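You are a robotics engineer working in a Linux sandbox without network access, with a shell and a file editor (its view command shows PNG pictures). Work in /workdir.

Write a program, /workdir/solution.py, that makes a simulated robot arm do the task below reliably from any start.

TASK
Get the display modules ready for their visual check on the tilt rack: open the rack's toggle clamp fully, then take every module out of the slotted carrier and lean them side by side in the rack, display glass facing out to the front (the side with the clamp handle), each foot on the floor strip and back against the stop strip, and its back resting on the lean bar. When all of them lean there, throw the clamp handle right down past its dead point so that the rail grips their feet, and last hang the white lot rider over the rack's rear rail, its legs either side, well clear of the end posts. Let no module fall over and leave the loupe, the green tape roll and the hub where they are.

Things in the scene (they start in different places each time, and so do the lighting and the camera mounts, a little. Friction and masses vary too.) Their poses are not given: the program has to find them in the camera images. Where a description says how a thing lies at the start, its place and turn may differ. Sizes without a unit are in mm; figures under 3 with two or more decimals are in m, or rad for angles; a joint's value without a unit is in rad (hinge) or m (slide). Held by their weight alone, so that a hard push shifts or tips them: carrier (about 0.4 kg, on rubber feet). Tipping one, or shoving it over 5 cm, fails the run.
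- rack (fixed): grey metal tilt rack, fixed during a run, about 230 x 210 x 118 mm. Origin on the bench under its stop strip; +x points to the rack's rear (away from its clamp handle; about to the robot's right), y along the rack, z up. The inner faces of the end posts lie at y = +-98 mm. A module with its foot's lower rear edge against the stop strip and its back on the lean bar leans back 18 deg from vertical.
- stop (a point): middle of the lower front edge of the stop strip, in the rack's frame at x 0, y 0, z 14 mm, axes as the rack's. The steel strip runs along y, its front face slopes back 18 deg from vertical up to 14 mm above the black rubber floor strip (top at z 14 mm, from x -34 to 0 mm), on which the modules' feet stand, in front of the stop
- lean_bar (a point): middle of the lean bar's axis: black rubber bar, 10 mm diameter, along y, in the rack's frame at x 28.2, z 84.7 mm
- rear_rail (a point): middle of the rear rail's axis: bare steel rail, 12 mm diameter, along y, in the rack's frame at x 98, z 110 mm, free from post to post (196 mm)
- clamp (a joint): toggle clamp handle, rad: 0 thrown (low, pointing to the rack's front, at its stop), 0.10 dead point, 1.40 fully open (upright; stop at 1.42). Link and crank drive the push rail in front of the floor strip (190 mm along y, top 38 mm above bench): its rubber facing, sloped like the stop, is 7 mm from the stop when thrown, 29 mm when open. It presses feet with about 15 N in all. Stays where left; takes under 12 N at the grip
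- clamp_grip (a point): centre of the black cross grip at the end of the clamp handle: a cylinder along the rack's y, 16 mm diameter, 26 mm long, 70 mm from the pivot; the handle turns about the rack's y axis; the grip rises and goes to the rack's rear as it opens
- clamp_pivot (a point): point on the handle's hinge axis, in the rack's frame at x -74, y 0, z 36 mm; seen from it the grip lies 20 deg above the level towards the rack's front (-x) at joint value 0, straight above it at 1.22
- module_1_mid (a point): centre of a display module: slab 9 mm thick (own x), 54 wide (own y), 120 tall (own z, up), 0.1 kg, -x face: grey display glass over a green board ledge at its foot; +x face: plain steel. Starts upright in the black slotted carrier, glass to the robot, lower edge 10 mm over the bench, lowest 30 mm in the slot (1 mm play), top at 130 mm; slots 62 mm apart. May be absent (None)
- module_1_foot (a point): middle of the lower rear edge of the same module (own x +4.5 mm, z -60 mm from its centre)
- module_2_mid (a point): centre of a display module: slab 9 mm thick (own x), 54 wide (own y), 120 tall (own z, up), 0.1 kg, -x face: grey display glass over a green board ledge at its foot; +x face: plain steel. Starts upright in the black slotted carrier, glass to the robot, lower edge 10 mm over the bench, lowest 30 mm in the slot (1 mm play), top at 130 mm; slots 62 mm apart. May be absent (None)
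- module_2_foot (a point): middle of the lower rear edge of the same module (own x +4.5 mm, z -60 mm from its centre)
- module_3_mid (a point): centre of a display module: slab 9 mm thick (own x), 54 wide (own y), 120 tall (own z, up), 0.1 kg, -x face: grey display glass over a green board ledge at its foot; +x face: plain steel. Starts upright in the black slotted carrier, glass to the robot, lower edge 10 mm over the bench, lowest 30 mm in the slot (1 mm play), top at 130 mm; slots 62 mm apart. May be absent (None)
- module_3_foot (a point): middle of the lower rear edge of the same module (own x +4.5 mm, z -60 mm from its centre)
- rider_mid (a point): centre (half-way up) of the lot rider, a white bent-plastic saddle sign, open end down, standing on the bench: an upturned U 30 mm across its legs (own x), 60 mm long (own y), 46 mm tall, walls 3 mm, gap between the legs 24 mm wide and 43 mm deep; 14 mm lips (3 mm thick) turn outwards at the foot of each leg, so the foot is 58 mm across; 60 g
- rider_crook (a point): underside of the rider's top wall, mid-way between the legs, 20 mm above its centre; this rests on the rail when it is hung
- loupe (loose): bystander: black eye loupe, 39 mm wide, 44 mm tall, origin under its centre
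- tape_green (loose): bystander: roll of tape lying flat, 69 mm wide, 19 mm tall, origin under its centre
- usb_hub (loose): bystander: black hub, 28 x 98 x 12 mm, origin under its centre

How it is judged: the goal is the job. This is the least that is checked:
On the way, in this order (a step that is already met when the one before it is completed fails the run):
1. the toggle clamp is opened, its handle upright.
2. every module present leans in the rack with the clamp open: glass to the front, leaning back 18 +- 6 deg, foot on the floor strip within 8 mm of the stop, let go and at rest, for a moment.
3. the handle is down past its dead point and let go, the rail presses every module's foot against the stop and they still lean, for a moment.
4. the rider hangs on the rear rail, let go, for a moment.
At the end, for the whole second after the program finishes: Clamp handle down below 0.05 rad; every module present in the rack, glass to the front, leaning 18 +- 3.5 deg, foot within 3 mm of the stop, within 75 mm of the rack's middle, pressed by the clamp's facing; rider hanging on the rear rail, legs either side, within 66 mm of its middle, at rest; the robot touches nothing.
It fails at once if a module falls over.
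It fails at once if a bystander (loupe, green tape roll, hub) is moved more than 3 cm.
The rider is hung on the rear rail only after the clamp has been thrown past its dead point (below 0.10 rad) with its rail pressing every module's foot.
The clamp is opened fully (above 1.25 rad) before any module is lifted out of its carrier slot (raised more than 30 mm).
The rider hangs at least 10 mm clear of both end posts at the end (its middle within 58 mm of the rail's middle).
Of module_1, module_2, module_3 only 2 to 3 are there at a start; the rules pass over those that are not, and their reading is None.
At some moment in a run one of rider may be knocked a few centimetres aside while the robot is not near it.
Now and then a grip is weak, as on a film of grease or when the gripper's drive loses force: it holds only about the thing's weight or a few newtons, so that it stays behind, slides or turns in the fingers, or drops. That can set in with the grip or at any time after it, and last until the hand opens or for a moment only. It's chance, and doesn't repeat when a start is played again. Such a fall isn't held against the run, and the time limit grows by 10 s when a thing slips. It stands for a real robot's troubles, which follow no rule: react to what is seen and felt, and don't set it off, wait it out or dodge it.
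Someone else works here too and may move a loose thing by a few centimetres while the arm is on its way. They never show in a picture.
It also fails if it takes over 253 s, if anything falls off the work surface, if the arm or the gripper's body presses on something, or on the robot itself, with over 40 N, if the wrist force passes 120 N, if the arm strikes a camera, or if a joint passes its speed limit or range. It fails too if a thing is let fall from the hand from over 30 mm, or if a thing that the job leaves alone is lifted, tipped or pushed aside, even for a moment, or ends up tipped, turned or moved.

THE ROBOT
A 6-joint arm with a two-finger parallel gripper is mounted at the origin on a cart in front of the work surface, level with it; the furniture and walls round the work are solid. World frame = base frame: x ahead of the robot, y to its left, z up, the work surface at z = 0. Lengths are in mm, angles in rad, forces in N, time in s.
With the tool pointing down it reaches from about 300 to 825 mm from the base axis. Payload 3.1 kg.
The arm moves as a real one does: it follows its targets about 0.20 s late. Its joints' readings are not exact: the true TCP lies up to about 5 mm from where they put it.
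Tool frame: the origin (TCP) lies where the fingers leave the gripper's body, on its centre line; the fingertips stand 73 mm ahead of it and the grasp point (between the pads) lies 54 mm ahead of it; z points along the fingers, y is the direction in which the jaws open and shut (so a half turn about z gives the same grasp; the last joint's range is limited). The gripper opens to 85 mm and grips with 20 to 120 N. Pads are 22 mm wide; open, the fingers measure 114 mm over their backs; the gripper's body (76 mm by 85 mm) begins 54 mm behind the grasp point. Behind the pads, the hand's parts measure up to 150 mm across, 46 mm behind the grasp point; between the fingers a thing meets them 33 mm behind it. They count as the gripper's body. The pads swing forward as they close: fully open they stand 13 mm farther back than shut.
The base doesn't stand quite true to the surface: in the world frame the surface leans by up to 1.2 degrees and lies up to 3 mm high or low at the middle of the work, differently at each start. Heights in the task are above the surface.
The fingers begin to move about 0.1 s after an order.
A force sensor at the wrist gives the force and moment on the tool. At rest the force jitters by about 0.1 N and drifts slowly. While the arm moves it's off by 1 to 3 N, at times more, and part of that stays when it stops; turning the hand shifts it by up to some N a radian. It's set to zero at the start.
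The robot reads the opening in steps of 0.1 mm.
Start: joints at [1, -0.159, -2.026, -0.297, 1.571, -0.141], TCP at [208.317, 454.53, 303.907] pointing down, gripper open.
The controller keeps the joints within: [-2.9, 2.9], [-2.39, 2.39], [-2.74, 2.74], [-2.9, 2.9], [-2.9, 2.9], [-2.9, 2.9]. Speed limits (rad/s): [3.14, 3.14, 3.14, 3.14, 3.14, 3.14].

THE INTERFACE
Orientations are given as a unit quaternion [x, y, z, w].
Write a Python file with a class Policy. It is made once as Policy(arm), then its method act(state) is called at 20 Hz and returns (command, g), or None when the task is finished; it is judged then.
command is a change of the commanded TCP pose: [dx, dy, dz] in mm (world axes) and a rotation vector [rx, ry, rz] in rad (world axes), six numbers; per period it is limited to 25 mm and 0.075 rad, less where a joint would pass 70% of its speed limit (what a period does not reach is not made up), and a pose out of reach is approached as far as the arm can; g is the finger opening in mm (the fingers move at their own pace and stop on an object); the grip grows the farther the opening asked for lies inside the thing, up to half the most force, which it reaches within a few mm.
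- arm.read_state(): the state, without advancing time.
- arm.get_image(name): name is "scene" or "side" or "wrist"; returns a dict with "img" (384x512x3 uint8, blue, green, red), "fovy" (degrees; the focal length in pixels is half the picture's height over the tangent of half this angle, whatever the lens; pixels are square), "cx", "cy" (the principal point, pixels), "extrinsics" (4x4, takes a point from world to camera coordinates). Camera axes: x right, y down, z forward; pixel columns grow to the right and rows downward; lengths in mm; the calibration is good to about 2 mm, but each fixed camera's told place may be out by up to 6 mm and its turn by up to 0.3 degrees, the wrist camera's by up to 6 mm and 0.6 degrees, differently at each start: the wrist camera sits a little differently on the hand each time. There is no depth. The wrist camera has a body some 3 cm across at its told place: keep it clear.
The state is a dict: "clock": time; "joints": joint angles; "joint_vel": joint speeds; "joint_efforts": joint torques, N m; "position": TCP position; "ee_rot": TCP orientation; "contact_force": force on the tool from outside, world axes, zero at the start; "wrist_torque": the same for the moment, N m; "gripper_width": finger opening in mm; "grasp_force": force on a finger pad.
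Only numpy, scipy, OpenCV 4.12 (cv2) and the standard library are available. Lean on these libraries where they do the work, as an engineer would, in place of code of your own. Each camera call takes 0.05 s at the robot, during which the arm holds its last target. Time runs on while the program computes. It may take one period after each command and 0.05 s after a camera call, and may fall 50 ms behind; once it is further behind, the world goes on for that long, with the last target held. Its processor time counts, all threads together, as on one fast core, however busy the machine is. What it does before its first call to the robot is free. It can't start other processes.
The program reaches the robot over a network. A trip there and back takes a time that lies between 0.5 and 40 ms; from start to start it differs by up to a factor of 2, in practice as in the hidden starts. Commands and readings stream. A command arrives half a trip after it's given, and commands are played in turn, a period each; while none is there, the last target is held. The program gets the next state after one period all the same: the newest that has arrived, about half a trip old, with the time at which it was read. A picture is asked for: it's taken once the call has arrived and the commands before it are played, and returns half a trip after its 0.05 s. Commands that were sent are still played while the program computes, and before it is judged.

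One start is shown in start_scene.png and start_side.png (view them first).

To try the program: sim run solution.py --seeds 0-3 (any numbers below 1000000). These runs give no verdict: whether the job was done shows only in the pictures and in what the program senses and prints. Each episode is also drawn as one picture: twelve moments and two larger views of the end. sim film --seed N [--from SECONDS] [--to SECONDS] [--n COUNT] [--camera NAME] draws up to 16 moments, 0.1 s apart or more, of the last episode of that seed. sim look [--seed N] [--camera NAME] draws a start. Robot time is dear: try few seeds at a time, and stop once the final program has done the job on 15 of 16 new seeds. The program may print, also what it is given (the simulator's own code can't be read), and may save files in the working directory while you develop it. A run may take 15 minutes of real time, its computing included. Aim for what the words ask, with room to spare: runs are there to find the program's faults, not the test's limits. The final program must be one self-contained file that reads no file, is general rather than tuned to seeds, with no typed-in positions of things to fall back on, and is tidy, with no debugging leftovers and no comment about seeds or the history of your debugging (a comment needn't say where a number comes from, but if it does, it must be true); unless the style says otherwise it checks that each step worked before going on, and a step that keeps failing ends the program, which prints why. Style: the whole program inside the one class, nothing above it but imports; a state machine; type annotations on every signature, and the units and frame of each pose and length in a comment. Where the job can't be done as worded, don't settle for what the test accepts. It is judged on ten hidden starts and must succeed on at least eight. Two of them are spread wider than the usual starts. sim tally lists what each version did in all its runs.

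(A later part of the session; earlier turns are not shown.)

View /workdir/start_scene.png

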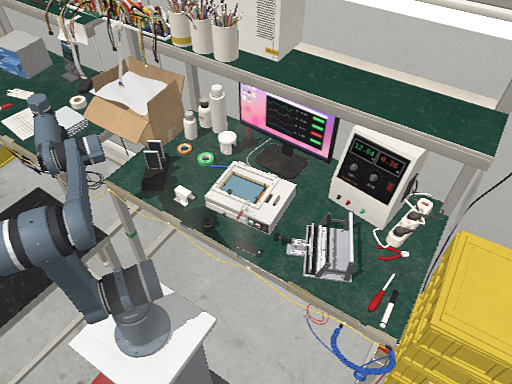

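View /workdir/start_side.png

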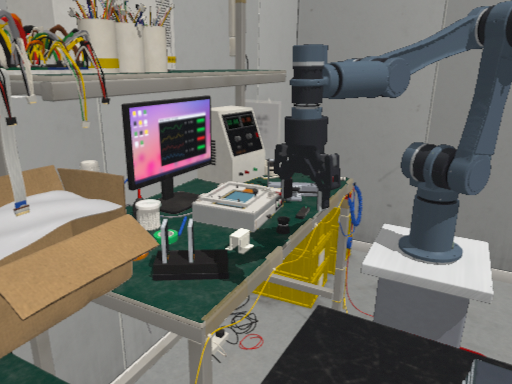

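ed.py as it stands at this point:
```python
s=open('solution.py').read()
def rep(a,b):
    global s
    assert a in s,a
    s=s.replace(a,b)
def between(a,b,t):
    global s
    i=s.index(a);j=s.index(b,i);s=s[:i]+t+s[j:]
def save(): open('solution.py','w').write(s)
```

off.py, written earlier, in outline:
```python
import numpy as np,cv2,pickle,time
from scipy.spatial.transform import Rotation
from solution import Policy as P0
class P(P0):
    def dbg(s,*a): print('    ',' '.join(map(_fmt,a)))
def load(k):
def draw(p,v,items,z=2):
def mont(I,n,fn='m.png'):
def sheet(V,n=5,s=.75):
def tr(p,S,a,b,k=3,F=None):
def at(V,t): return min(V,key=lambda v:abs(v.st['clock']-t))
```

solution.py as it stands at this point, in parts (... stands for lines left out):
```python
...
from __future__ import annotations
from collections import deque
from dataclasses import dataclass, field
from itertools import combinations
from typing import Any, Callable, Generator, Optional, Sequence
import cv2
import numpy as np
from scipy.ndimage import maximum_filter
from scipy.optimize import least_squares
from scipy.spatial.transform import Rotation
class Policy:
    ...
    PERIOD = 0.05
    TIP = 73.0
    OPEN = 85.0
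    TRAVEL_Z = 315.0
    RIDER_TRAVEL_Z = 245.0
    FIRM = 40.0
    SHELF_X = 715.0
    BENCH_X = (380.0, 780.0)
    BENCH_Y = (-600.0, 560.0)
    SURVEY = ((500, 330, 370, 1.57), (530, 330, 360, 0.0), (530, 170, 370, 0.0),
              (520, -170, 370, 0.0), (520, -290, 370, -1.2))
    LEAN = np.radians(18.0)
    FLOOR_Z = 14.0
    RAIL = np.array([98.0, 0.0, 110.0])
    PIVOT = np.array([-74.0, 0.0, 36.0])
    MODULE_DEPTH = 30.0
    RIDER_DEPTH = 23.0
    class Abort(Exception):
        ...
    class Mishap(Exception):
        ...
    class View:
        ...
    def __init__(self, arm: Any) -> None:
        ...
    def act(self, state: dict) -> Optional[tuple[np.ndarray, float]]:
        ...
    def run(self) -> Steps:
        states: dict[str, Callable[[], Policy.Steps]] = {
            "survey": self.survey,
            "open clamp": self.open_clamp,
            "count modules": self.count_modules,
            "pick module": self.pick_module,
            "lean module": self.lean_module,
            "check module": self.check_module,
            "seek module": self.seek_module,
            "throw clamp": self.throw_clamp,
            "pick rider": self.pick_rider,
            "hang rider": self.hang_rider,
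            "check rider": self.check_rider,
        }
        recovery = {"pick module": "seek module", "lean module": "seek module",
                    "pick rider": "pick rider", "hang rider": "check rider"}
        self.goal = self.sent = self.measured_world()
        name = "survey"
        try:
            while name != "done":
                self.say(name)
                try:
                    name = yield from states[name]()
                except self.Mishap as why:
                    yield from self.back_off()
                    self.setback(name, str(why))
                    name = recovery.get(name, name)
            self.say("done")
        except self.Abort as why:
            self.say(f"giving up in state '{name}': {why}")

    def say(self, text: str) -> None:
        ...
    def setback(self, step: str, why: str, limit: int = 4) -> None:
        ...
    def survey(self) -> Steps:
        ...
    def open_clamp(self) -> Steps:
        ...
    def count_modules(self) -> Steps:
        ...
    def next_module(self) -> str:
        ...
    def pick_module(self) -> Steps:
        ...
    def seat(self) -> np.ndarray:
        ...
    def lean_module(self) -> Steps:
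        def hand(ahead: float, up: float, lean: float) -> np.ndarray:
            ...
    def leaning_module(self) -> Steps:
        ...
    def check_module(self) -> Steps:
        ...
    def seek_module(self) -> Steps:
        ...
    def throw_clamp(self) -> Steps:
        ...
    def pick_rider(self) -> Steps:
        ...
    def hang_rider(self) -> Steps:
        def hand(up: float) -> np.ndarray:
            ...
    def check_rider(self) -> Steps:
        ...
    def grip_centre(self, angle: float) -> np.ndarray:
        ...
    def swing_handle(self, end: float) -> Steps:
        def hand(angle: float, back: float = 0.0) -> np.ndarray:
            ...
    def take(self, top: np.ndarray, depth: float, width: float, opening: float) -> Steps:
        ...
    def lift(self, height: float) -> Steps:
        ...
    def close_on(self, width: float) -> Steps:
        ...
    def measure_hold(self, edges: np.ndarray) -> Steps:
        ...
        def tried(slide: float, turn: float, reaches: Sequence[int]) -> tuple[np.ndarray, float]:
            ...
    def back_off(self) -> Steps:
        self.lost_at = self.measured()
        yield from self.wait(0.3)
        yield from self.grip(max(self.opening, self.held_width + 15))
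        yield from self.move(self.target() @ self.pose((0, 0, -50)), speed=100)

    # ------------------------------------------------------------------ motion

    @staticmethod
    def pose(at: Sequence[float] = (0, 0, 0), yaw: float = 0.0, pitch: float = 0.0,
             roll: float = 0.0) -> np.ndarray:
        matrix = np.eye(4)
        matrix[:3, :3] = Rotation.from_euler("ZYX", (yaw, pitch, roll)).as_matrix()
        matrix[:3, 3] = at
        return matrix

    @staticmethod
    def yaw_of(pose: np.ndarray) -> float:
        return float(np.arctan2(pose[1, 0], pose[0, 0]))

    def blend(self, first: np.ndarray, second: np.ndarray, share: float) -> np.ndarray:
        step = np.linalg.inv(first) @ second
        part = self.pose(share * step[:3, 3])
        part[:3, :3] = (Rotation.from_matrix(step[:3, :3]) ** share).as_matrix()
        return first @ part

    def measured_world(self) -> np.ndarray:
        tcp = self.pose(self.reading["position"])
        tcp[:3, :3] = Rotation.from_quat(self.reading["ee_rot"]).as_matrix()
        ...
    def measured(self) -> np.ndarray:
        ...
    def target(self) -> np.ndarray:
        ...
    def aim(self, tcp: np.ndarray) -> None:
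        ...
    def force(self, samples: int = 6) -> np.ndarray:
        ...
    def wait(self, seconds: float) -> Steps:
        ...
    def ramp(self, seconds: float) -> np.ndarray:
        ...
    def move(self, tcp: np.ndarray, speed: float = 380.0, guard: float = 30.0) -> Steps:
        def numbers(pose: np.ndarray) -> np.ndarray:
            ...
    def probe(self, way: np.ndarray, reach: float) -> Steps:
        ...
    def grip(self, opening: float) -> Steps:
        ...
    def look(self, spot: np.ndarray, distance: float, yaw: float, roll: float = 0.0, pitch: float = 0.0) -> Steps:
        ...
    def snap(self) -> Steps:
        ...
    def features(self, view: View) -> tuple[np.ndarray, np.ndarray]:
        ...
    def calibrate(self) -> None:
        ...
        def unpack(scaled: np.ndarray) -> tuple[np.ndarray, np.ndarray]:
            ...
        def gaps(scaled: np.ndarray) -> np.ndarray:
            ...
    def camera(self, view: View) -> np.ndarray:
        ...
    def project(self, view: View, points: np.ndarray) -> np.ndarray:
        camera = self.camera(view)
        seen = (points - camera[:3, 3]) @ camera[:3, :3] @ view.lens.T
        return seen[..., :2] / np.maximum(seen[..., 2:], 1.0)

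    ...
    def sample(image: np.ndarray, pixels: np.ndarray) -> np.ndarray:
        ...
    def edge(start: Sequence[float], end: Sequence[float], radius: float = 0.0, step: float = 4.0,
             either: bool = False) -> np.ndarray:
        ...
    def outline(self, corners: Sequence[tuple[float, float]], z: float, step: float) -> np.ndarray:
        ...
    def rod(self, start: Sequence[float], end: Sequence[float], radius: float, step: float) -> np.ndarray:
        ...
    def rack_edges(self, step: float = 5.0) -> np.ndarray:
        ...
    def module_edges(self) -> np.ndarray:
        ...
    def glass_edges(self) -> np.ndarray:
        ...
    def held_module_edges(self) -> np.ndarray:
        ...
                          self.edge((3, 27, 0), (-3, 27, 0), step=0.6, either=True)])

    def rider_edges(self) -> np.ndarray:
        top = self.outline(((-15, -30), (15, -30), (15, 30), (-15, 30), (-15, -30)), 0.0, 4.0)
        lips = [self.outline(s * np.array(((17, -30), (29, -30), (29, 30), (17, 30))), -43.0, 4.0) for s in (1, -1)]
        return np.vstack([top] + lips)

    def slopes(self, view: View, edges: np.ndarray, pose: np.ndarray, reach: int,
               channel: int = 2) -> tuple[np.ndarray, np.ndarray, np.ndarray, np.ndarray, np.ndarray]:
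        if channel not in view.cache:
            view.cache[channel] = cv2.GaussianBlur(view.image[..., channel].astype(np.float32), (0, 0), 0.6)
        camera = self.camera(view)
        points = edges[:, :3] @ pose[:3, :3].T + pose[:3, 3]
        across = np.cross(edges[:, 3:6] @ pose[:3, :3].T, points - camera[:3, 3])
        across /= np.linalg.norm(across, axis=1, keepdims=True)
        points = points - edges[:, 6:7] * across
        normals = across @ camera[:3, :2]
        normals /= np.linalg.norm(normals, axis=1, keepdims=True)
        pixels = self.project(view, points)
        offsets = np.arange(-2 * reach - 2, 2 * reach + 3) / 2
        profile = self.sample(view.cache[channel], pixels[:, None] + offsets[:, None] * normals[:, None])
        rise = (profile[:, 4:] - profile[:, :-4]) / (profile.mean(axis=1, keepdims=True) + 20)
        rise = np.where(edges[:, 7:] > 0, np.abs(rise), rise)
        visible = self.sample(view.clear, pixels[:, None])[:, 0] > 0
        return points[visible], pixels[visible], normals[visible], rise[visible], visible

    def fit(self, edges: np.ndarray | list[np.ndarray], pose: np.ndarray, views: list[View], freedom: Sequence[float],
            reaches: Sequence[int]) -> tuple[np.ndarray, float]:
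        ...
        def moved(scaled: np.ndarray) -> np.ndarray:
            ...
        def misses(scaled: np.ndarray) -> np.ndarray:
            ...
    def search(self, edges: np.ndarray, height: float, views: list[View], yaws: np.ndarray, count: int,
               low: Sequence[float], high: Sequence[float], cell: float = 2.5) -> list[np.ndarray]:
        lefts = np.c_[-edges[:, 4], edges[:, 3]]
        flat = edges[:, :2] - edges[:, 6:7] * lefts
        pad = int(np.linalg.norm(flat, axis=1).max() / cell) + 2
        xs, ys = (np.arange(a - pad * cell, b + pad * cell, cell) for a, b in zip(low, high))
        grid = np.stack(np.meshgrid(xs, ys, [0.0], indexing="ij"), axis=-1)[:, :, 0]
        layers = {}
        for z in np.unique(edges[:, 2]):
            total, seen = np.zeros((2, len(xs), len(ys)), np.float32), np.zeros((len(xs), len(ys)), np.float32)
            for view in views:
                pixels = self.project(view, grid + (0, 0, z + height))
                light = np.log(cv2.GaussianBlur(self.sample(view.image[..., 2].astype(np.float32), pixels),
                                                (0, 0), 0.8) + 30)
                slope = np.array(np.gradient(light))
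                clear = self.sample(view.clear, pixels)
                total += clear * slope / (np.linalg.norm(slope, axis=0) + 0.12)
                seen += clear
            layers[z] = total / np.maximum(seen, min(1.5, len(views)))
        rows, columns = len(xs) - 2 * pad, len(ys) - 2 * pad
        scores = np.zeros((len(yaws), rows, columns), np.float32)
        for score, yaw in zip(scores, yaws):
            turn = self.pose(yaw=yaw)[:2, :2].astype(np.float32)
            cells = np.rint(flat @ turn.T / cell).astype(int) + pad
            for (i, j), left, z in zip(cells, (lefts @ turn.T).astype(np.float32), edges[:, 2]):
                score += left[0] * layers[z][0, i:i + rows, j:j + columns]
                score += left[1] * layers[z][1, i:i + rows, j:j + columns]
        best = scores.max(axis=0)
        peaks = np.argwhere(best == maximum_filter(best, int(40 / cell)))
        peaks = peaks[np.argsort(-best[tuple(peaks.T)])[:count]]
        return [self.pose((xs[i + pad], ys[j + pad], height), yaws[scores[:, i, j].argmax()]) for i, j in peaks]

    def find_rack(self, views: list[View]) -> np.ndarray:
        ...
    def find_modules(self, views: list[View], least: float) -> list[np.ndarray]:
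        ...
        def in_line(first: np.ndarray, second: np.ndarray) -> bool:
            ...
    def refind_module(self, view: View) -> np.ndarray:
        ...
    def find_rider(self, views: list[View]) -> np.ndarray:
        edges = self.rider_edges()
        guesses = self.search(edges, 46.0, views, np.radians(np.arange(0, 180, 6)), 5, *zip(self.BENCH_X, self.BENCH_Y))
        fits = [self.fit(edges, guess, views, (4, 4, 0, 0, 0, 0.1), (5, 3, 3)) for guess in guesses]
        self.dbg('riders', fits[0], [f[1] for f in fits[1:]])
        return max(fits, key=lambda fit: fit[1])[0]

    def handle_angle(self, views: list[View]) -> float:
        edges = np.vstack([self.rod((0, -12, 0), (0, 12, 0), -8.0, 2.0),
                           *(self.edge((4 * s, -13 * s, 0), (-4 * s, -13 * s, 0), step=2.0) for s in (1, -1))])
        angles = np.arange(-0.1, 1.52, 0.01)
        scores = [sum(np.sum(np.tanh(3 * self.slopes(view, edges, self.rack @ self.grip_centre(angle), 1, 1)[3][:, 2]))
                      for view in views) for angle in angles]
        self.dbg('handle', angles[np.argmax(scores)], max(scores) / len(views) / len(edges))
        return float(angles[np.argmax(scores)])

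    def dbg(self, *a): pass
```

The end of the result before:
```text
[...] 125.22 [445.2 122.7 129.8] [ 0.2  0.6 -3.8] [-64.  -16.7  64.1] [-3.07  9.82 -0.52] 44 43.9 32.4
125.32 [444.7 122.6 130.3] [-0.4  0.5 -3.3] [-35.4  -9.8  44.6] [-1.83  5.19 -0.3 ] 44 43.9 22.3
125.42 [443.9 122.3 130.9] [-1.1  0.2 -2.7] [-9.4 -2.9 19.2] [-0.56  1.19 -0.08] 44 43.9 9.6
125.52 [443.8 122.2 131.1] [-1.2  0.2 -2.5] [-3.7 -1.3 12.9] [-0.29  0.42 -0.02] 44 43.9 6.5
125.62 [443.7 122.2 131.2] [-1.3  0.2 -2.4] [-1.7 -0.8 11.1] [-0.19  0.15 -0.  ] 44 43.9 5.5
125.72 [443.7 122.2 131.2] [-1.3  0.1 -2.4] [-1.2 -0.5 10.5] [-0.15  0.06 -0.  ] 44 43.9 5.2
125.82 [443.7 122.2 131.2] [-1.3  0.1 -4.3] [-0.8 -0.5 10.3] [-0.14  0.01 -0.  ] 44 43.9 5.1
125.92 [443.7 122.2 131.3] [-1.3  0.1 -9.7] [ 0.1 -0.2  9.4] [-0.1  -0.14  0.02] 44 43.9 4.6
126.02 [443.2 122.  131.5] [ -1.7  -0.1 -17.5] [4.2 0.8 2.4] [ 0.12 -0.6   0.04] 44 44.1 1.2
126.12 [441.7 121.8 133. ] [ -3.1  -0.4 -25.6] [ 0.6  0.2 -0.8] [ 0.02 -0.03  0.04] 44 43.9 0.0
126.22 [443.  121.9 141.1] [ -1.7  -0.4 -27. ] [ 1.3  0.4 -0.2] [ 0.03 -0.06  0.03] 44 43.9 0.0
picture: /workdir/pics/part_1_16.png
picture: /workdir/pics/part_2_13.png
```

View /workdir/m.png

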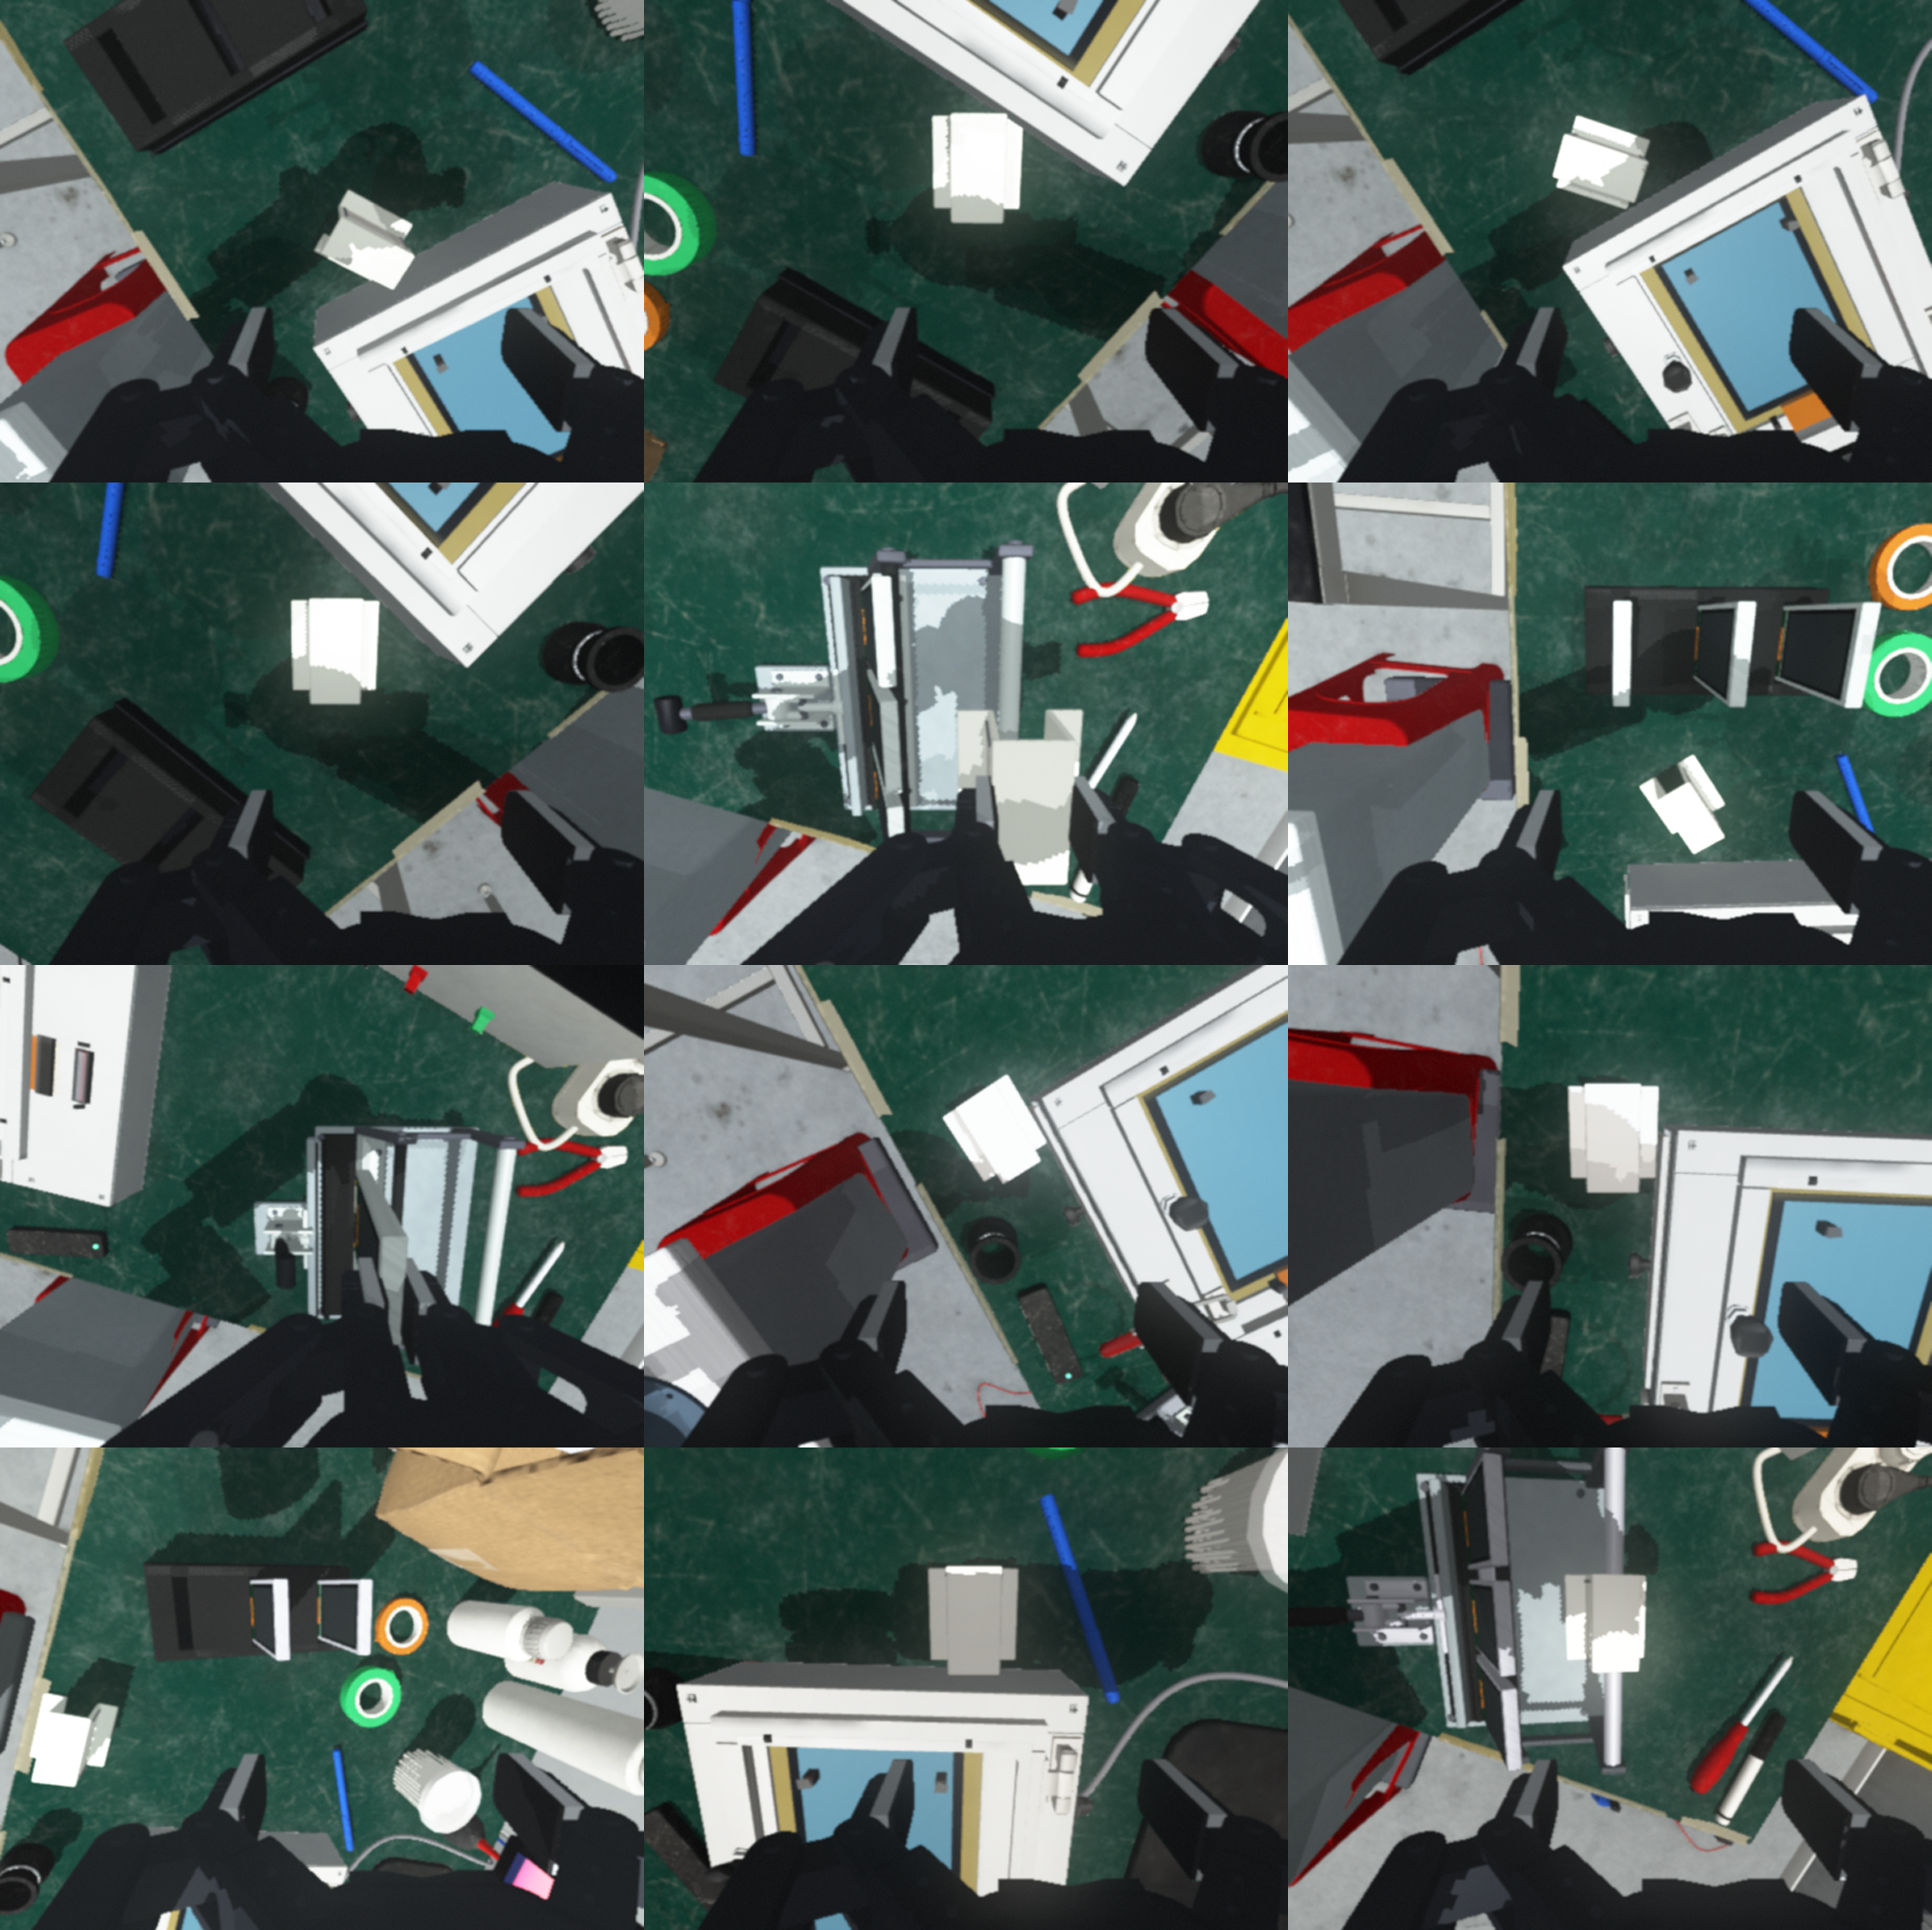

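```bash
cd /workdir; python3 - <<'E'
from ed import *
rep('''    def handle_angle(''','''    def clutter_map(self, views: list[View]) -> np.ndarray:
        steps = self.CELL * np.arange(-self.MAP, self.MAP + 1)
        cells = np.stack(np.meshgrid(steps, steps, [-46.0], [1.0], indexing="ij"), axis=-1)[:, :, 0, 0]
        corners = np.array([(x * s, y, z, 1) for x, z in ((17, 0), (31, -43)) for s in (1, -1) for y in (32, -32)])
        bare, covered = np.zeros((2, *cells.shape[:2]), bool)
        for view in views:
            blue, green, red = cv2.split(cv2.medianBlur(view.image, 5).astype(np.float32))
            mat = (green > 1.15 * red + 3) & (blue > 0.62 * green) & (blue < 1.1 * green)
            known = view.clear.copy()
            hull = cv2.convexHull(np.rint(self.project(view, (corners @ self.rider.T)[:, :3])).astype(np.int32))
            cv2.fillConvexPoly(known, hull, 0)
            pixels = self.project(view, (cells @ self.rider.T)[..., :3])
            bare |= self.sample(known * mat, pixels) > 0
            covered |= self.sample(known * ~mat, pixels) > 0
        return cv2.morphologyEx((covered & ~bare).astype(np.float32), cv2.MORPH_OPEN, np.ones((2, 2)))

    def area_in(self, clutter: np.ndarray, half_x: float, half_y: float) -> np.ndarray:
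        size = [2 * round(half / self.CELL) + 1 for half in (half_y, half_x)]
        return cv2.boxFilter(clutter, -1, size, normalize=False) * self.CELL ** 2

    def way_out(self, clutter: np.ndarray) -> np.ndarray:
        under, around = self.area_in(clutter, 29, 30), self.area_in(clutter, 48, 46)
        reach = np.arange(-22, 23)
        shifts = np.stack(np.meshgrid(reach, reach, indexing="ij"), axis=-1).reshape(-1, 2)
        cost = self.CELL * np.linalg.norm(shifts, axis=1) + 0.15 * around[tuple((self.MAP + shifts).T)]
        for share in (0.33, 0.67, 1.0):
            cost += under[tuple((self.MAP + np.rint(share * shifts).astype(int)).T)]
        return self.rider[:3, :2] @ (self.CELL * shifts[cost.argmin()])

    def handle_angle(''')
rep("    FIRM =","    CELL, MAP = 2.0, 50\n    FIRM =")
rep('''reach: int,
               channel: int = 2)''','''reach: int,
               channel: str = "white")''')
between("        if channel not in view.cache:\n            view.cache[channel]","        camera = self.camera(view)\n        points = edges","")
rep("self.sample(view.cache[channel], pixels[:, None] +","self.sample(self.shade(view, channel), pixels[:, None] +")
rep("self.sample(view.image[..., 2].astype(np.float32), pixels)","self.sample(self.shade(view, \"white\"), pixels)")
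rep("self.grip_centre(angle), 1, 1)","self.grip_centre(angle), 1, \"green\")")
rep('''    def slopes(''','''    @staticmethod
    def shade(view: View, channel: str) -> np.ndarray:
        if channel not in view.cache:
            grey = view.image.min(axis=2) if channel == "white" else view.image[..., 1]
            view.cache[channel] = cv2.GaussianBlur(grey.astype(np.float32), (0, 0), 0.6)
        return view.cache[channel]

    def slopes(''')
save()
E
cat > t3.py <<'E'
from off import *
I=[]
for k in (5,7,8,9,10,11,12,13,14,15,16,17,18,19):
    p,V,S,Y=load(k);t=[y[1] for y in Y if y[2]=='pick rider'][0]
    W=[v for v in V if v.st['clock']>t][:3]
    p.dbg=lambda *a:0
    r=p.find_rider(W[:2]);p.rider=r
    c=p.clutter_map(W);d=p.way_out(c);M=p.MAP
    print(k,'A',p.area_in(c,46,14)[M,M],'B',p.area_in(c,14,50)[M,M],'ring',p.area_in(c,37,38)[M,M],d)
    steps=np.arange(-100,101,.5);cells=np.stack(np.meshgrid(steps,steps,[-46.],[1.],indexing='ij'),-1)[:,:,0,0]
    im=p.sample(W[1].image,p.project(W[1],(cells@r.T)[...,:3]))[:400,:400].copy()
    cs,_=cv2.findContours(cv2.resize(c,(400,400),interpolation=0).astype('u1'),cv2.RETR_LIST,1);cv2.drawContours(im,cs,-1,(0,0,255))
    q=r[:3,:2].T@d*2;cv2.rectangle(im,(int(200+q[1]-60),int(200+q[0]-58)),(int(200+q[1]+60),int(200+q[0]+58)),(0,255,255));cv2.putText(im,str(k),(5,20),0,.6,(255,0,255),2)
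    I.append(im)
mont(I,5)
p,V,S,_=load(16);tr(p,S,41.5,45.5,3,np.eye(4))
E
python3 t3.py
```

View /workdir/m.png

```text
5 A 0.0 B 0.0 ring 0.0 [0. 0. 0.]
7 A 4.0 B 0.0 ring 0.0 [0. 0. 0.]
8 A 0.0 B 0.0 ring 0.0 [0. 0. 0.]
9 A 0.0 B 144.0 ring 60.0 [-2.31 16.93  0.  ]
10 A 0.0 B 52.0 ring 236.0 [ -2.81 -22.63   0.  ]
11 A 0.0 B 16.0 ring 0.0 [-0.98 -4.36  0.  ]
12 A 0.0 B 164.0 ring 36.0 [  2.4  -15.04   0.  ]
13 A 0.0 B 240.0 ring 112.0 [-3.33 13.74  0.  ]
14 A 0.0 B 284.0 ring 0.0 [-1.83  8.04  0.  ]
15 A 308.0 B 0.0 ring 208.0 [-19.89  -2.13   0.  ]
16 A 16.0 B 396.0 ring 336.0 [ 7.14 24.6   0.  ]
17 A 0.0 B 0.0 ring 128.0 [-3.06 19.76  0.  ]
18 A 0.0 B 0.0 ring 0.0 [-0.8   1.83  0.  ]
19 A 216.0 B 0.0 ring 68.0 [-15.3   -4.68   0.  ]
41.58 [459.  347.2 238.4] [0.4 0.2 4.3] [ 0.1 -1.3 -0.1] [-0.01 -0.01  0.  ] 32 32.0 0.0
41.73 [458.9 347.2 236.6] [0.3 0.2 8.1] [ 0.4 -1.2 -0.1] [-0.01 -0.02  0.01] 32 32.0 0.0
41.88 [458.8 347.2 232.7] [ 0.2  0.2 11.9] [ 0.3 -0.6  0.1] [-0.02 -0.01  0.01] 32 32.0 0.0
42.02 [458.8 347.2 226.6] [ 0.2  0.2 14.7] [ 0.3 -1.1  0.2] [-0.01 -0.    0.02] 32 32.0 0.0
42.17 [458.8 347.2 218.7] [ 0.2  0.2 16.4] [ 0.2 -1.4 -0.4] [-0.02 -0.01  0.01] 32 32.0 0.0
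42.33 [458.8 347.2 209.8] [ 0.2  0.2 16.7] [ 0.1 -1.3  0.1] [-0.01  0.   -0.01] 32 32.0 0.0
42.48 [458.8 347.2 200.4] [ 0.2  0.2 15.6] [ 0.9 -1.3  0.1] [-0.02 -0.    0.  ] 32 32.0 0.0
42.62 [458.8 347.2 191.6] [ 0.1  0.2 13.1] [ 0.3 -1.1 -0.2] [-0.02 -0.02  0.  ] 32 32.0 0.0
42.77 [458.7 347.2 183.9] [0.1 0.2 9.5] [-0.1 -0.8  0.1] [-0.01 -0.01  0.  ] 32 32.0 0.0
42.92 [458.7 347.2 178.1] [0.1 0.2 5.1] [ 0.3 -1.3 -0.2] [0.   0.   0.01] 32 32.0 0.0
43.08 [458.7 347.2 174.6] [0.1 0.2 1.6] [ 0.4 -0.9  0.1] [-0.01 -0.02  0.01] 32 32.0 0.0
43.23 [458.7 347.2 173.5] [0.1 0.2 0.5] [ 0.4 -1.2  0.1] [-0.01 -0.01  0.01] 32 32.0 0.0
43.38 [458.8 347.2 173.2] [0.1 0.2 0.2] [ 0.2 -1.3 -0.1] [-0.01  0.    0.01] 0 32.0 0.0
43.52 [458.7 347.2 173.1] [0.1 0.2 0.1] [ 0.3 -1.3  0. ] [-0.   -0.01  0.  ] 0 16.2 0.0
43.67 [458.8 347.2 173.2] [0.2 0.2 0.2] [-0.1 -1.1  2.2] [0.01 0.07 0.  ] 0 7.9 61.4
43.83 [458.8 347.3 173.2] [ 0.2  0.2 -0.2] [ 0.4 -1.1  0.6] [ 0.   -0.05  0.02] 0 7.9 61.2
43.98 [458.8 347.2 173.2] [ 0.2  0.2 -1.2] [ 0.4 -1.   0.7] [ 0.01 -0.04  0.  ] 0 7.9 61.3
44.12 [458.8 347.3 173.2] [ 0.2  0.2 -2.5] [ 0.5 -1.1  0.7] [ 0.01 -0.04  0.01] 0 7.9 61.3
44.27 [458.7 347.2 173.2] [ 0.1  0.2 -4.2] [ 0.8 -0.8  2.7] [ 0.09 -0.18  0.  ] 0 7.9 61.5
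44.42 [458.2 346.8 173.2] [-0.5 -0.2 -6.3] [3.8 0.5 0.9] [ 0.48 -0.94 -0.05] 0 7.9 61.2
44.58 [457.2 346.  173.6] [-1.4 -1.1 -8.4] [ 2.3 -0.2 -2. ] [ 0.3  -0.61  0.05] 0 7.9 60.9
44.73 [457.6 346.1 177.3] [-1.  -0.9 -7.1] [ 0.2 -1.1 -0.9] [ 0.02 -0.01 -0.01] 0 7.9 61.0
44.88 [458.2 346.7 181.3] [ -0.4  -0.3 -10.1] [-0.1 -0.9 -1.1] [-0.01 -0.01  0.  ] 0 7.9 61.0
45.02 [458.3 347.  185.8] [ -0.3  -0.  -15.5] [ 0.3 -1.2 -1.4] [-0.01  0.    0.01] 0 7.9 61.0
45.17 [458.4 347.3 193.8] [ -0.2   0.3 -15.8] [ 0.7 -1.5 -0.9] [-0.01  0.    0.02] 0 7.9 61.0
45.33 [458.4 347.6 202.9] [ -0.2   0.6 -10. ] [-0.1 -1.  -1.4] [-0.01  0.09  0.01] 0 7.9 61.0
45.48 [458.6 347.7 209.9] [ -0.1   0.7 -10.6] [ 0.5 -1.1 -0.8] [-0.01 -0.   -0.01] 0 7.9 61.0
```

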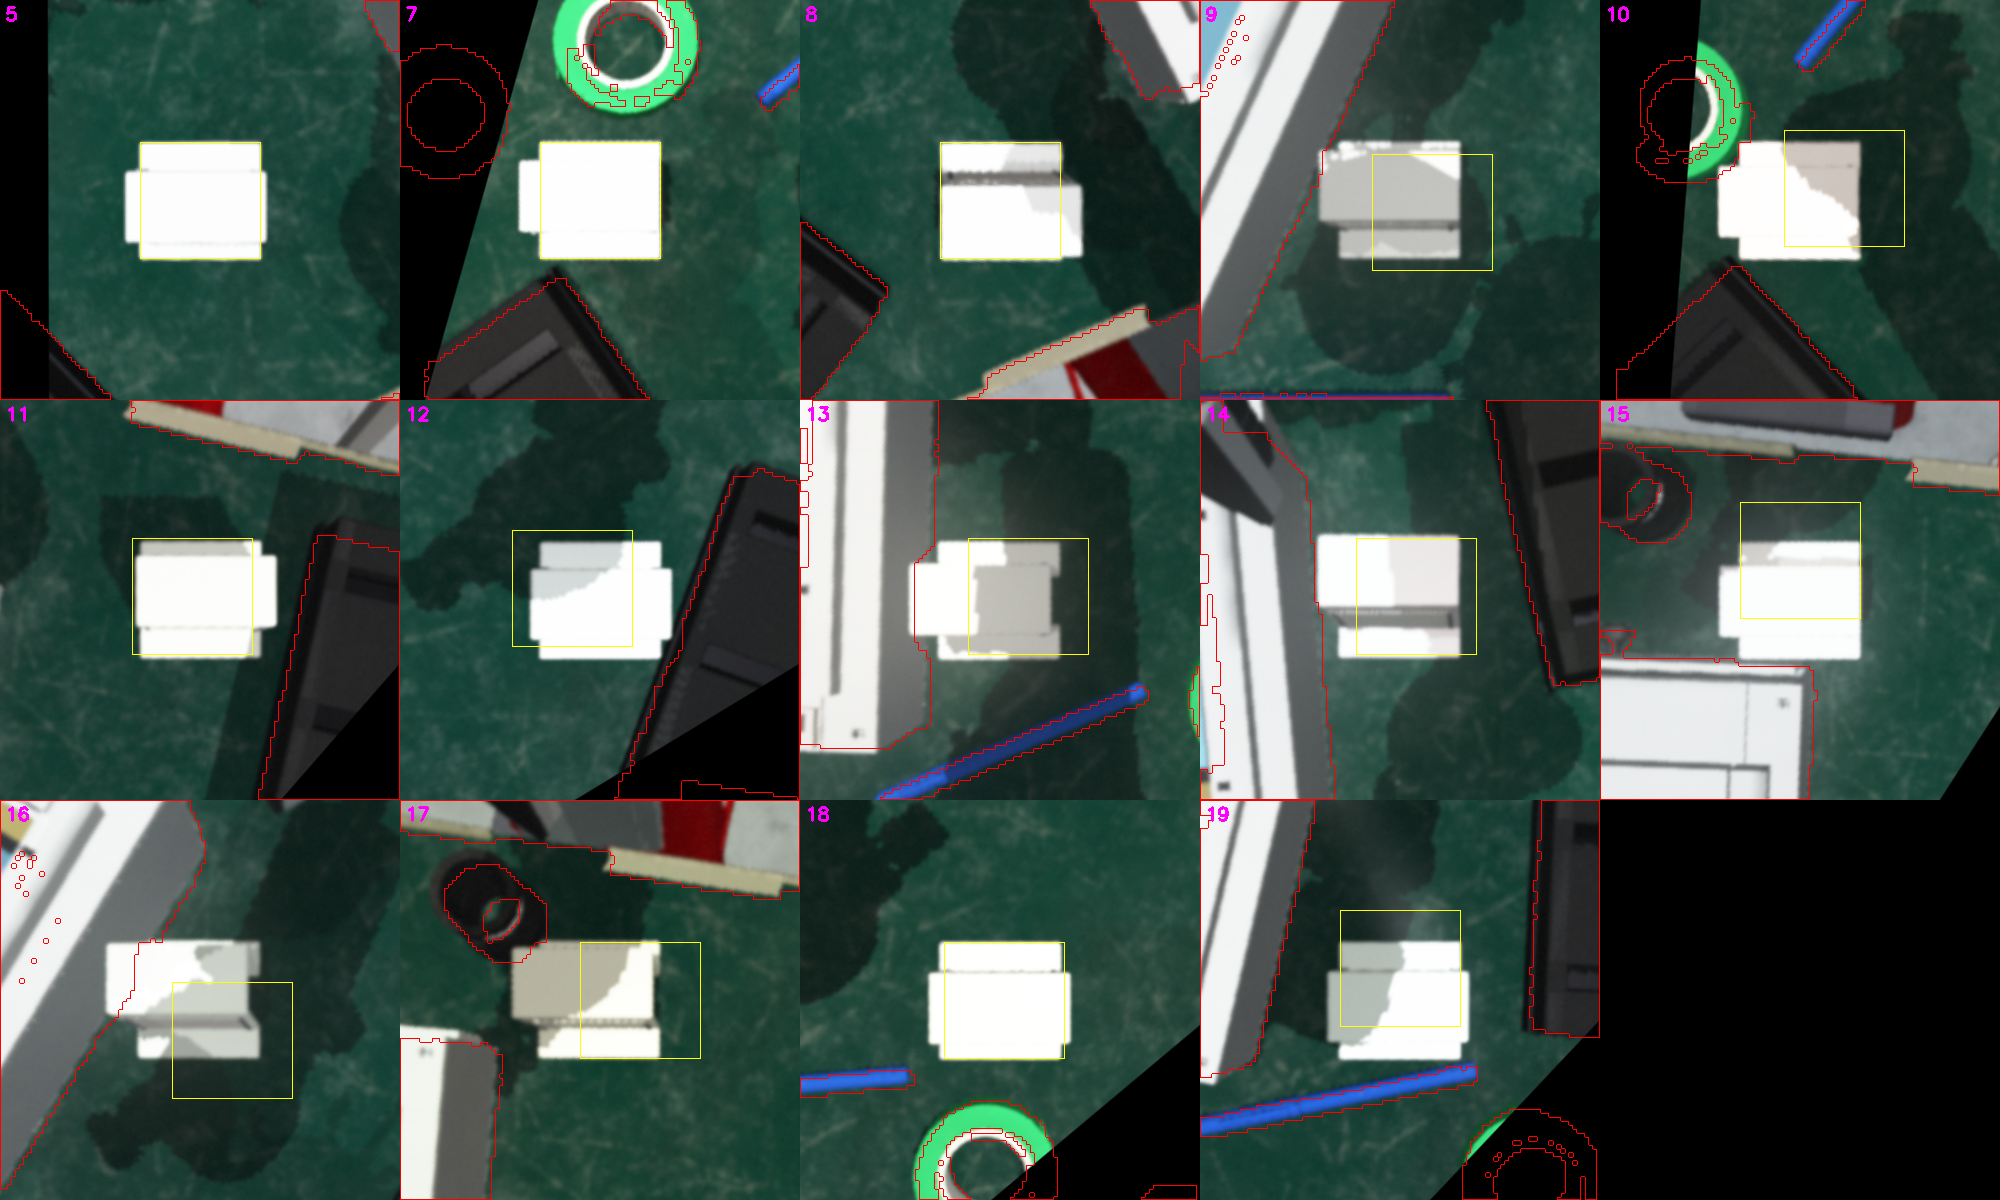

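```bash
cd /workdir; python3 -c "
from off import *
for k in range(5,21):
  p,V,S,Y=load(k);prev=None
  for _,st,g,o in S:
    f=st['grasp_force']
    if o==0 and prev is not None and prev>55 and abs(f-prev)>2 and st['gripper_width']<35: print(k,'%.2f'%st['clock'],round(prev,1),round(f,1),st['gripper_width'].__round__(1),st['position'].round(0),st['contact_force'].round(1), [ (y[2],round(st['clock']-y[1],1)) for y in Y if y[1]<st['clock']][-1])
    prev=f
p,V,S,_=load(16);tr(p,S,45.4,49,3,np.eye(4))
mont([cv2.resize(at(V,t).image[140:384,180:430],None,fx=2.6,fy=2.6,interpolation=cv2.INTER_CUBIC) for t in (49.5,51.7,70.7,72.8,91.7,144.7)],3)
"
```

View /workdir/m.png

```text
5 62.73 60.8 17.8 8.7 [496. 398. 176.] [-1.8  0.9 -0.3] ('pick module', 7.3)
5 136.05 59.4 64.8 28.7 [510. 252.  98.] [-0.7  0.  11.8] ('pick rider', 7.6)
5 136.10 64.8 62.7 28.7 [510. 252.  98.] [-0.4  0.3  3.9] ('pick rider', 7.7)
9 125.45 62.5 46.4 29.2 [588. 183.  90.] [-0.9  2.2 -0.2] ('pick rider', 8.2)
10 43.25 60.9 44.8 8.3 [498. 327. 176.] [ 0.4 -1.6  0.1] ('pick module', 8.2)
13 65.87 61.3 10.9 8.8 [486. 415. 167.] [ 0.5 -0.1 -0.3] ('pick module', 7.2)
16 45.92 61.0 44.9 8.3 [463. 347. 249.] [ 0.1 -1.7 -0.7] ('pick module', 7.1)
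16 68.81 60.8 28.5 8.6 [528.  62. 313.] [-1.4  1.3 -0.4] ('lean module', 1.5)
16 126.75 60.4 64.3 28.9 [541. 169.  95.] [4.2 1.5 7.9] ('pick rider', 10.6)
16 128.15 63.1 66.5 28.7 [533. 167. 102.] [ 15.5   7.  -57.1] ('pick rider', 12.0)
17 105.62 62.4 11.1 29.8 [444. 175.  98.] [-1.1 -0.3 -0.1] ('pick rider', 9.2)
18 87.78 61.0 13.9 8.7 [551. 420. 174.] [ 0.1 -2.  -0.6] ('pick module', 7.5)
18 134.87 59.9 62.2 28.9 [611. 278.  98.] [-0.3 -1.8  0.1] ('pick rider', 9.2)
19 43.92 58.8 61.8 8.1 [486. 272. 173.] [-1.4 -0.1  4.4] ('pick module', 4.8)
19 64.15 59.1 62.2 8.1 [544. 286. 173.] [-1.3 -0.1  5.4] ('pick module', 6.5)
19 84.82 59.5 61.8 8.1 [602. 300. 174.] [-1.8 -0.1  4.6] ('pick module', 6.7)
19 123.15 62.3 64.8 28.9 [642. 205.  96.] [-5.4 -0.9 13.7] ('pick rider', 9.0)
19 123.20 64.8 62.7 28.9 [642. 205.  96.] [-0.5 -0.1  1.2] ('pick rider', 9.0)
45.48 [458.6 347.7 209.9] [ -0.1   0.7 -10.6] [ 0.5 -1.1 -0.8] [-0.01 -0.   -0.01] 0 7.9 61.0
45.62 [458.1 347.5 213.9] [ -0.5   0.5 -27.3] [ 0.2 -1.  -1.4] [-0.01 -0.01  0.01] 0 7.9 61.0
45.77 [458.1 347.8 226.1] [ -0.5   0.7 -42.6] [ 1.  -2.3 -1.3] [-0. -0. -0.] 0 7.9 61.0
45.92 [458.3 348.2 247.8] [ -0.4   1.2 -46.9] [ 0.1 -1.8 -0.7] [0.01 0.01 0.01] 0 8.3 44.9
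46.08 [458.3 348.7 274. ] [ -0.4   1.7 -37.5] [ 0.7 -1.9 -1.4] [-0.02  0.   -0.  ] 0 7.5 65.2
46.23 [458.1 349.  297.3] [ -0.6   2.5 -17.7] [ 0.1 -1.5 -0. ] [0.01 0.01 0.01] 0 7.5 65.2
46.38 [458.2 348.3 310.6] [-1.9  9.4 -4.4] [ 0.5 -1.1 -0.4] [-0.01 -0.01  0.01] 0 7.5 65.2
46.52 [458.9 344.7 313.7] [-4.2 22.5 -1.2] [ 0.  -0.9 -1.5] [0.02 0.02 0.01] 0 7.5 65.2
46.67 [462.6 335.3 319.2] [-5.1 38.2  4.4] [-0.3 -0.8  0.3] [ 0.03 -0.01 -0.  ] 0 7.5 65.2
46.83 [465.4 316.3 316.9] [-8.3 52.2  2.3] [ 0.7 -0.8 -0.8] [ 0.02 -0.    0.01] 0 7.5 65.2
46.98 [470.  289.6 316. ] [-10.9  65.2   1.6] [-0.2 -0.9 -1.2] [ 0.01 -0.    0.02] 0 7.5 65.2
47.12 [476.5 255.6 316.1] [-12.8  77.    1.9] [-0.8 -1.4 -1.2] [0.02 0.01 0.01] 0 7.5 65.3
47.27 [484.2 215.1 316.3] [-14.2  86.8   2.3] [0.4 0.2 0.1] [ 0.02 -0.    0.  ] 0 7.5 65.3
47.42 [492.9 168.9 316. ] [-15.3  94.1   2.3] [ 0.   0.6 -0.4] [ 0.01 -0.   -0.01] 0 7.5 65.3
47.58 [502.3 118.3 315.8] [-16.   98.9   2.4] [0.6 1.2 0. ] [-0.01 -0.01  0.01] 0 7.5 65.3
47.73 [511.2  64.9 316. ] [-17.2 100.9   2.8] [ 1.2 -0.5 -1. ] [-0.01 -0.02 -0.  ] 0 7.5 65.3
47.88 [518.6  10.5 312.5] [-19.7 100.8  -0.5] [ 0.6  0.7 -1.8] [-0.01 -0.01  0.  ] 0 7.5 65.3
48.02 [528.3 -44.  312.1] [-19.4  97.9  -0.6] [ 1.4  0.1 -0.4] [-0.02 -0.01 -0.  ] 0 7.5 65.3
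48.17 [538.  -97.2 312.1] [-18.3  92.1  -0.4] [ 1.3  1.1 -1.5] [-0.03 -0.01 -0.02] 0 7.5 65.3
48.33 [ 547.2 -147.5  312.2] [-16.8  83.7  -0.1] [ 0.5  1.2 -0.4] [-0.03 -0.01 -0.02] 0 7.5 65.3
48.48 [ 556.1 -194.   313. ] [-14.3  72.6   0.8] [ 0.2  0.4 -0.4] [-0.03 -0.02 -0.02] 0 7.5 65.3
48.62 [ 563.2 -235.4  313.1] [-12.3  59.    1.1] [ 1.3  0.7 -1.8] [-0.01 -0.02 -0.04] 0 7.5 65.3
48.77 [ 567.7 -272.1  312.9] [-11.3  41.8   1. ] [ 0.9  1.3 -1.2] [-0.03 -0.03 -0.03] 0 7.5 65.3
48.92 [ 571.  -300.4  312.6] [-10.   24.1   0.7] [ 1.8  3.  -1.3] [ 0.01 -0.04 -0.03] 0 7.5 65.4
```

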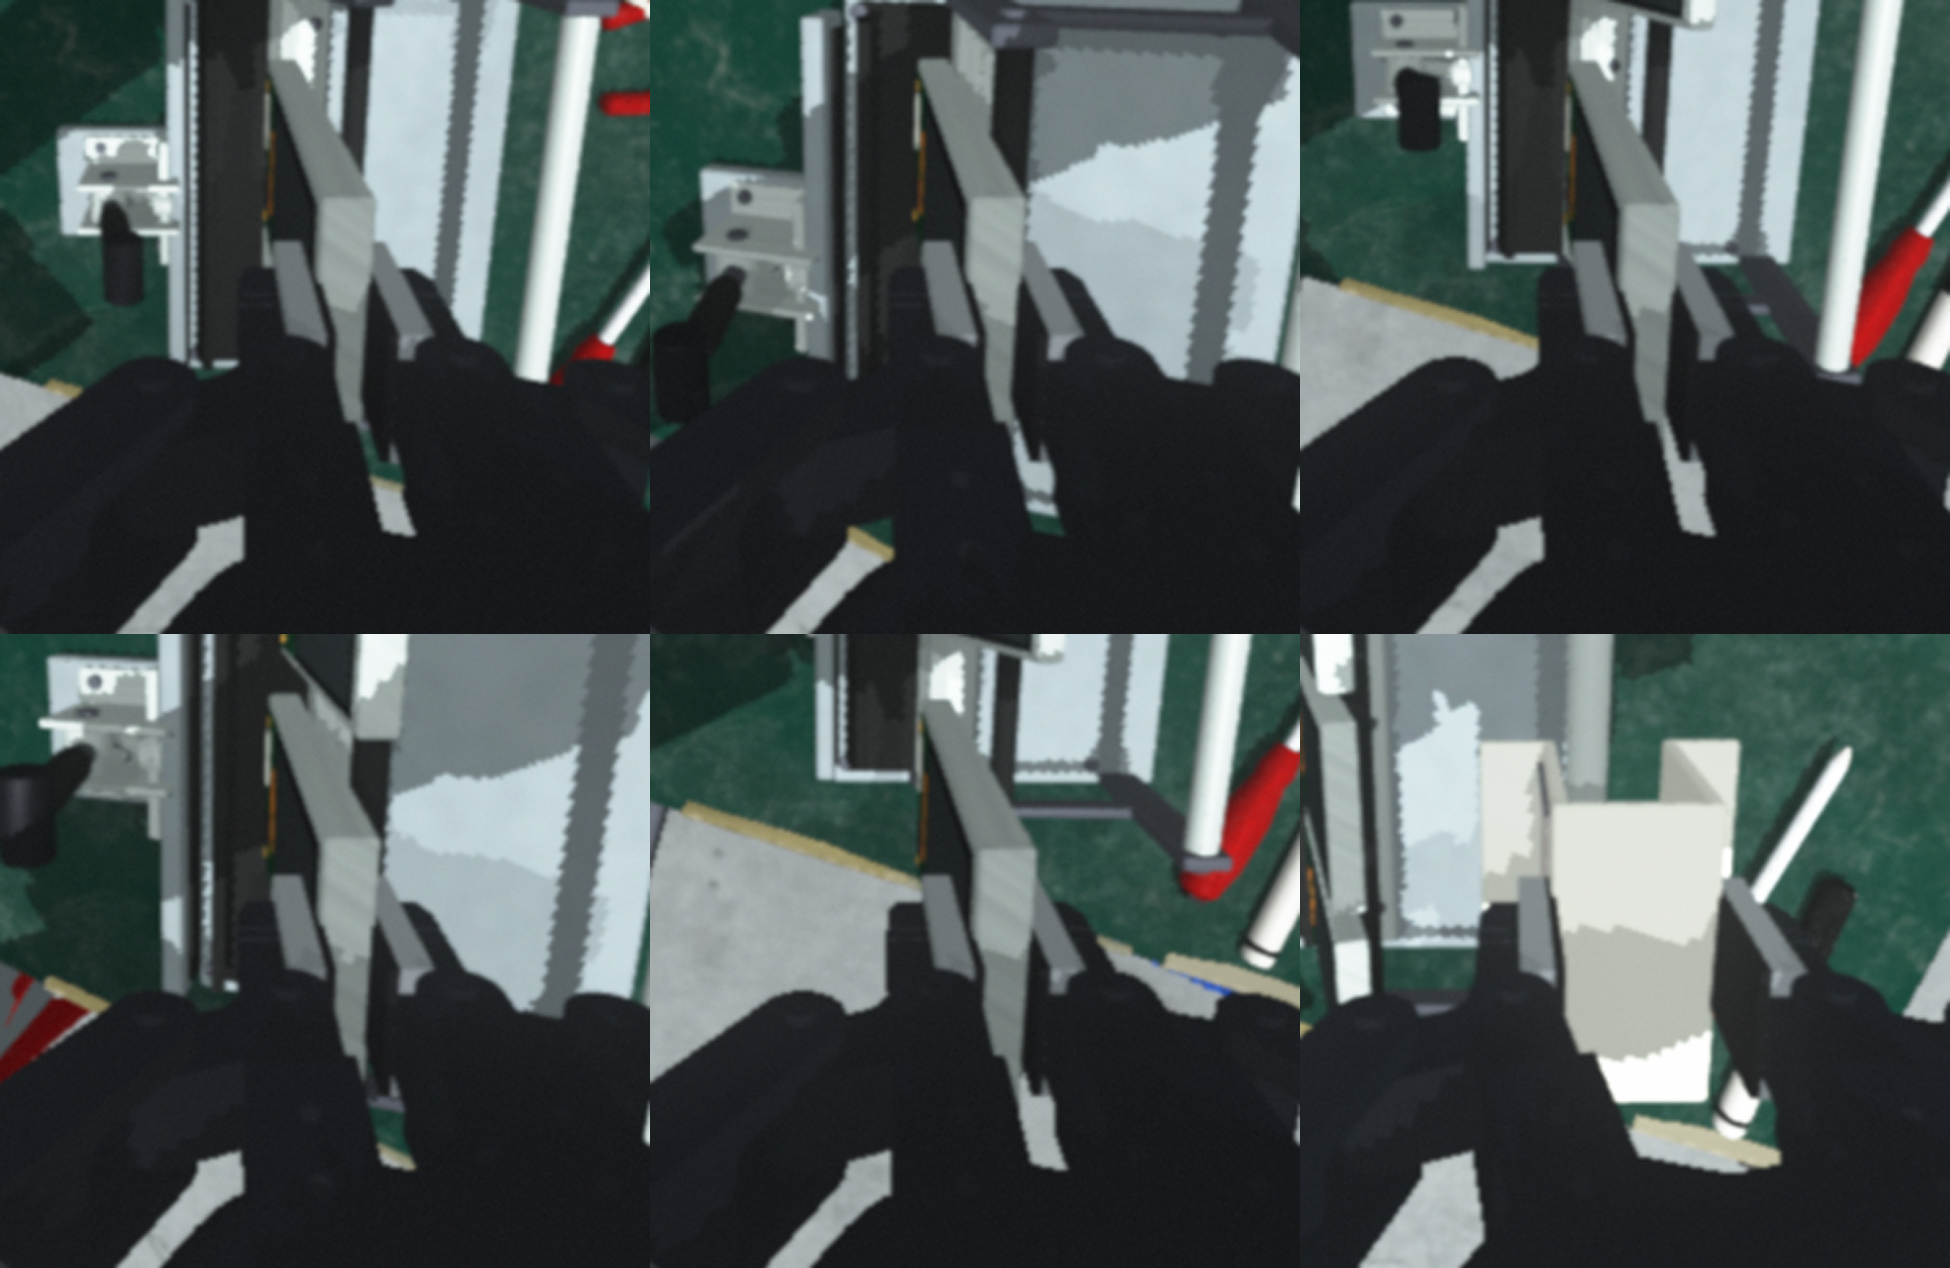

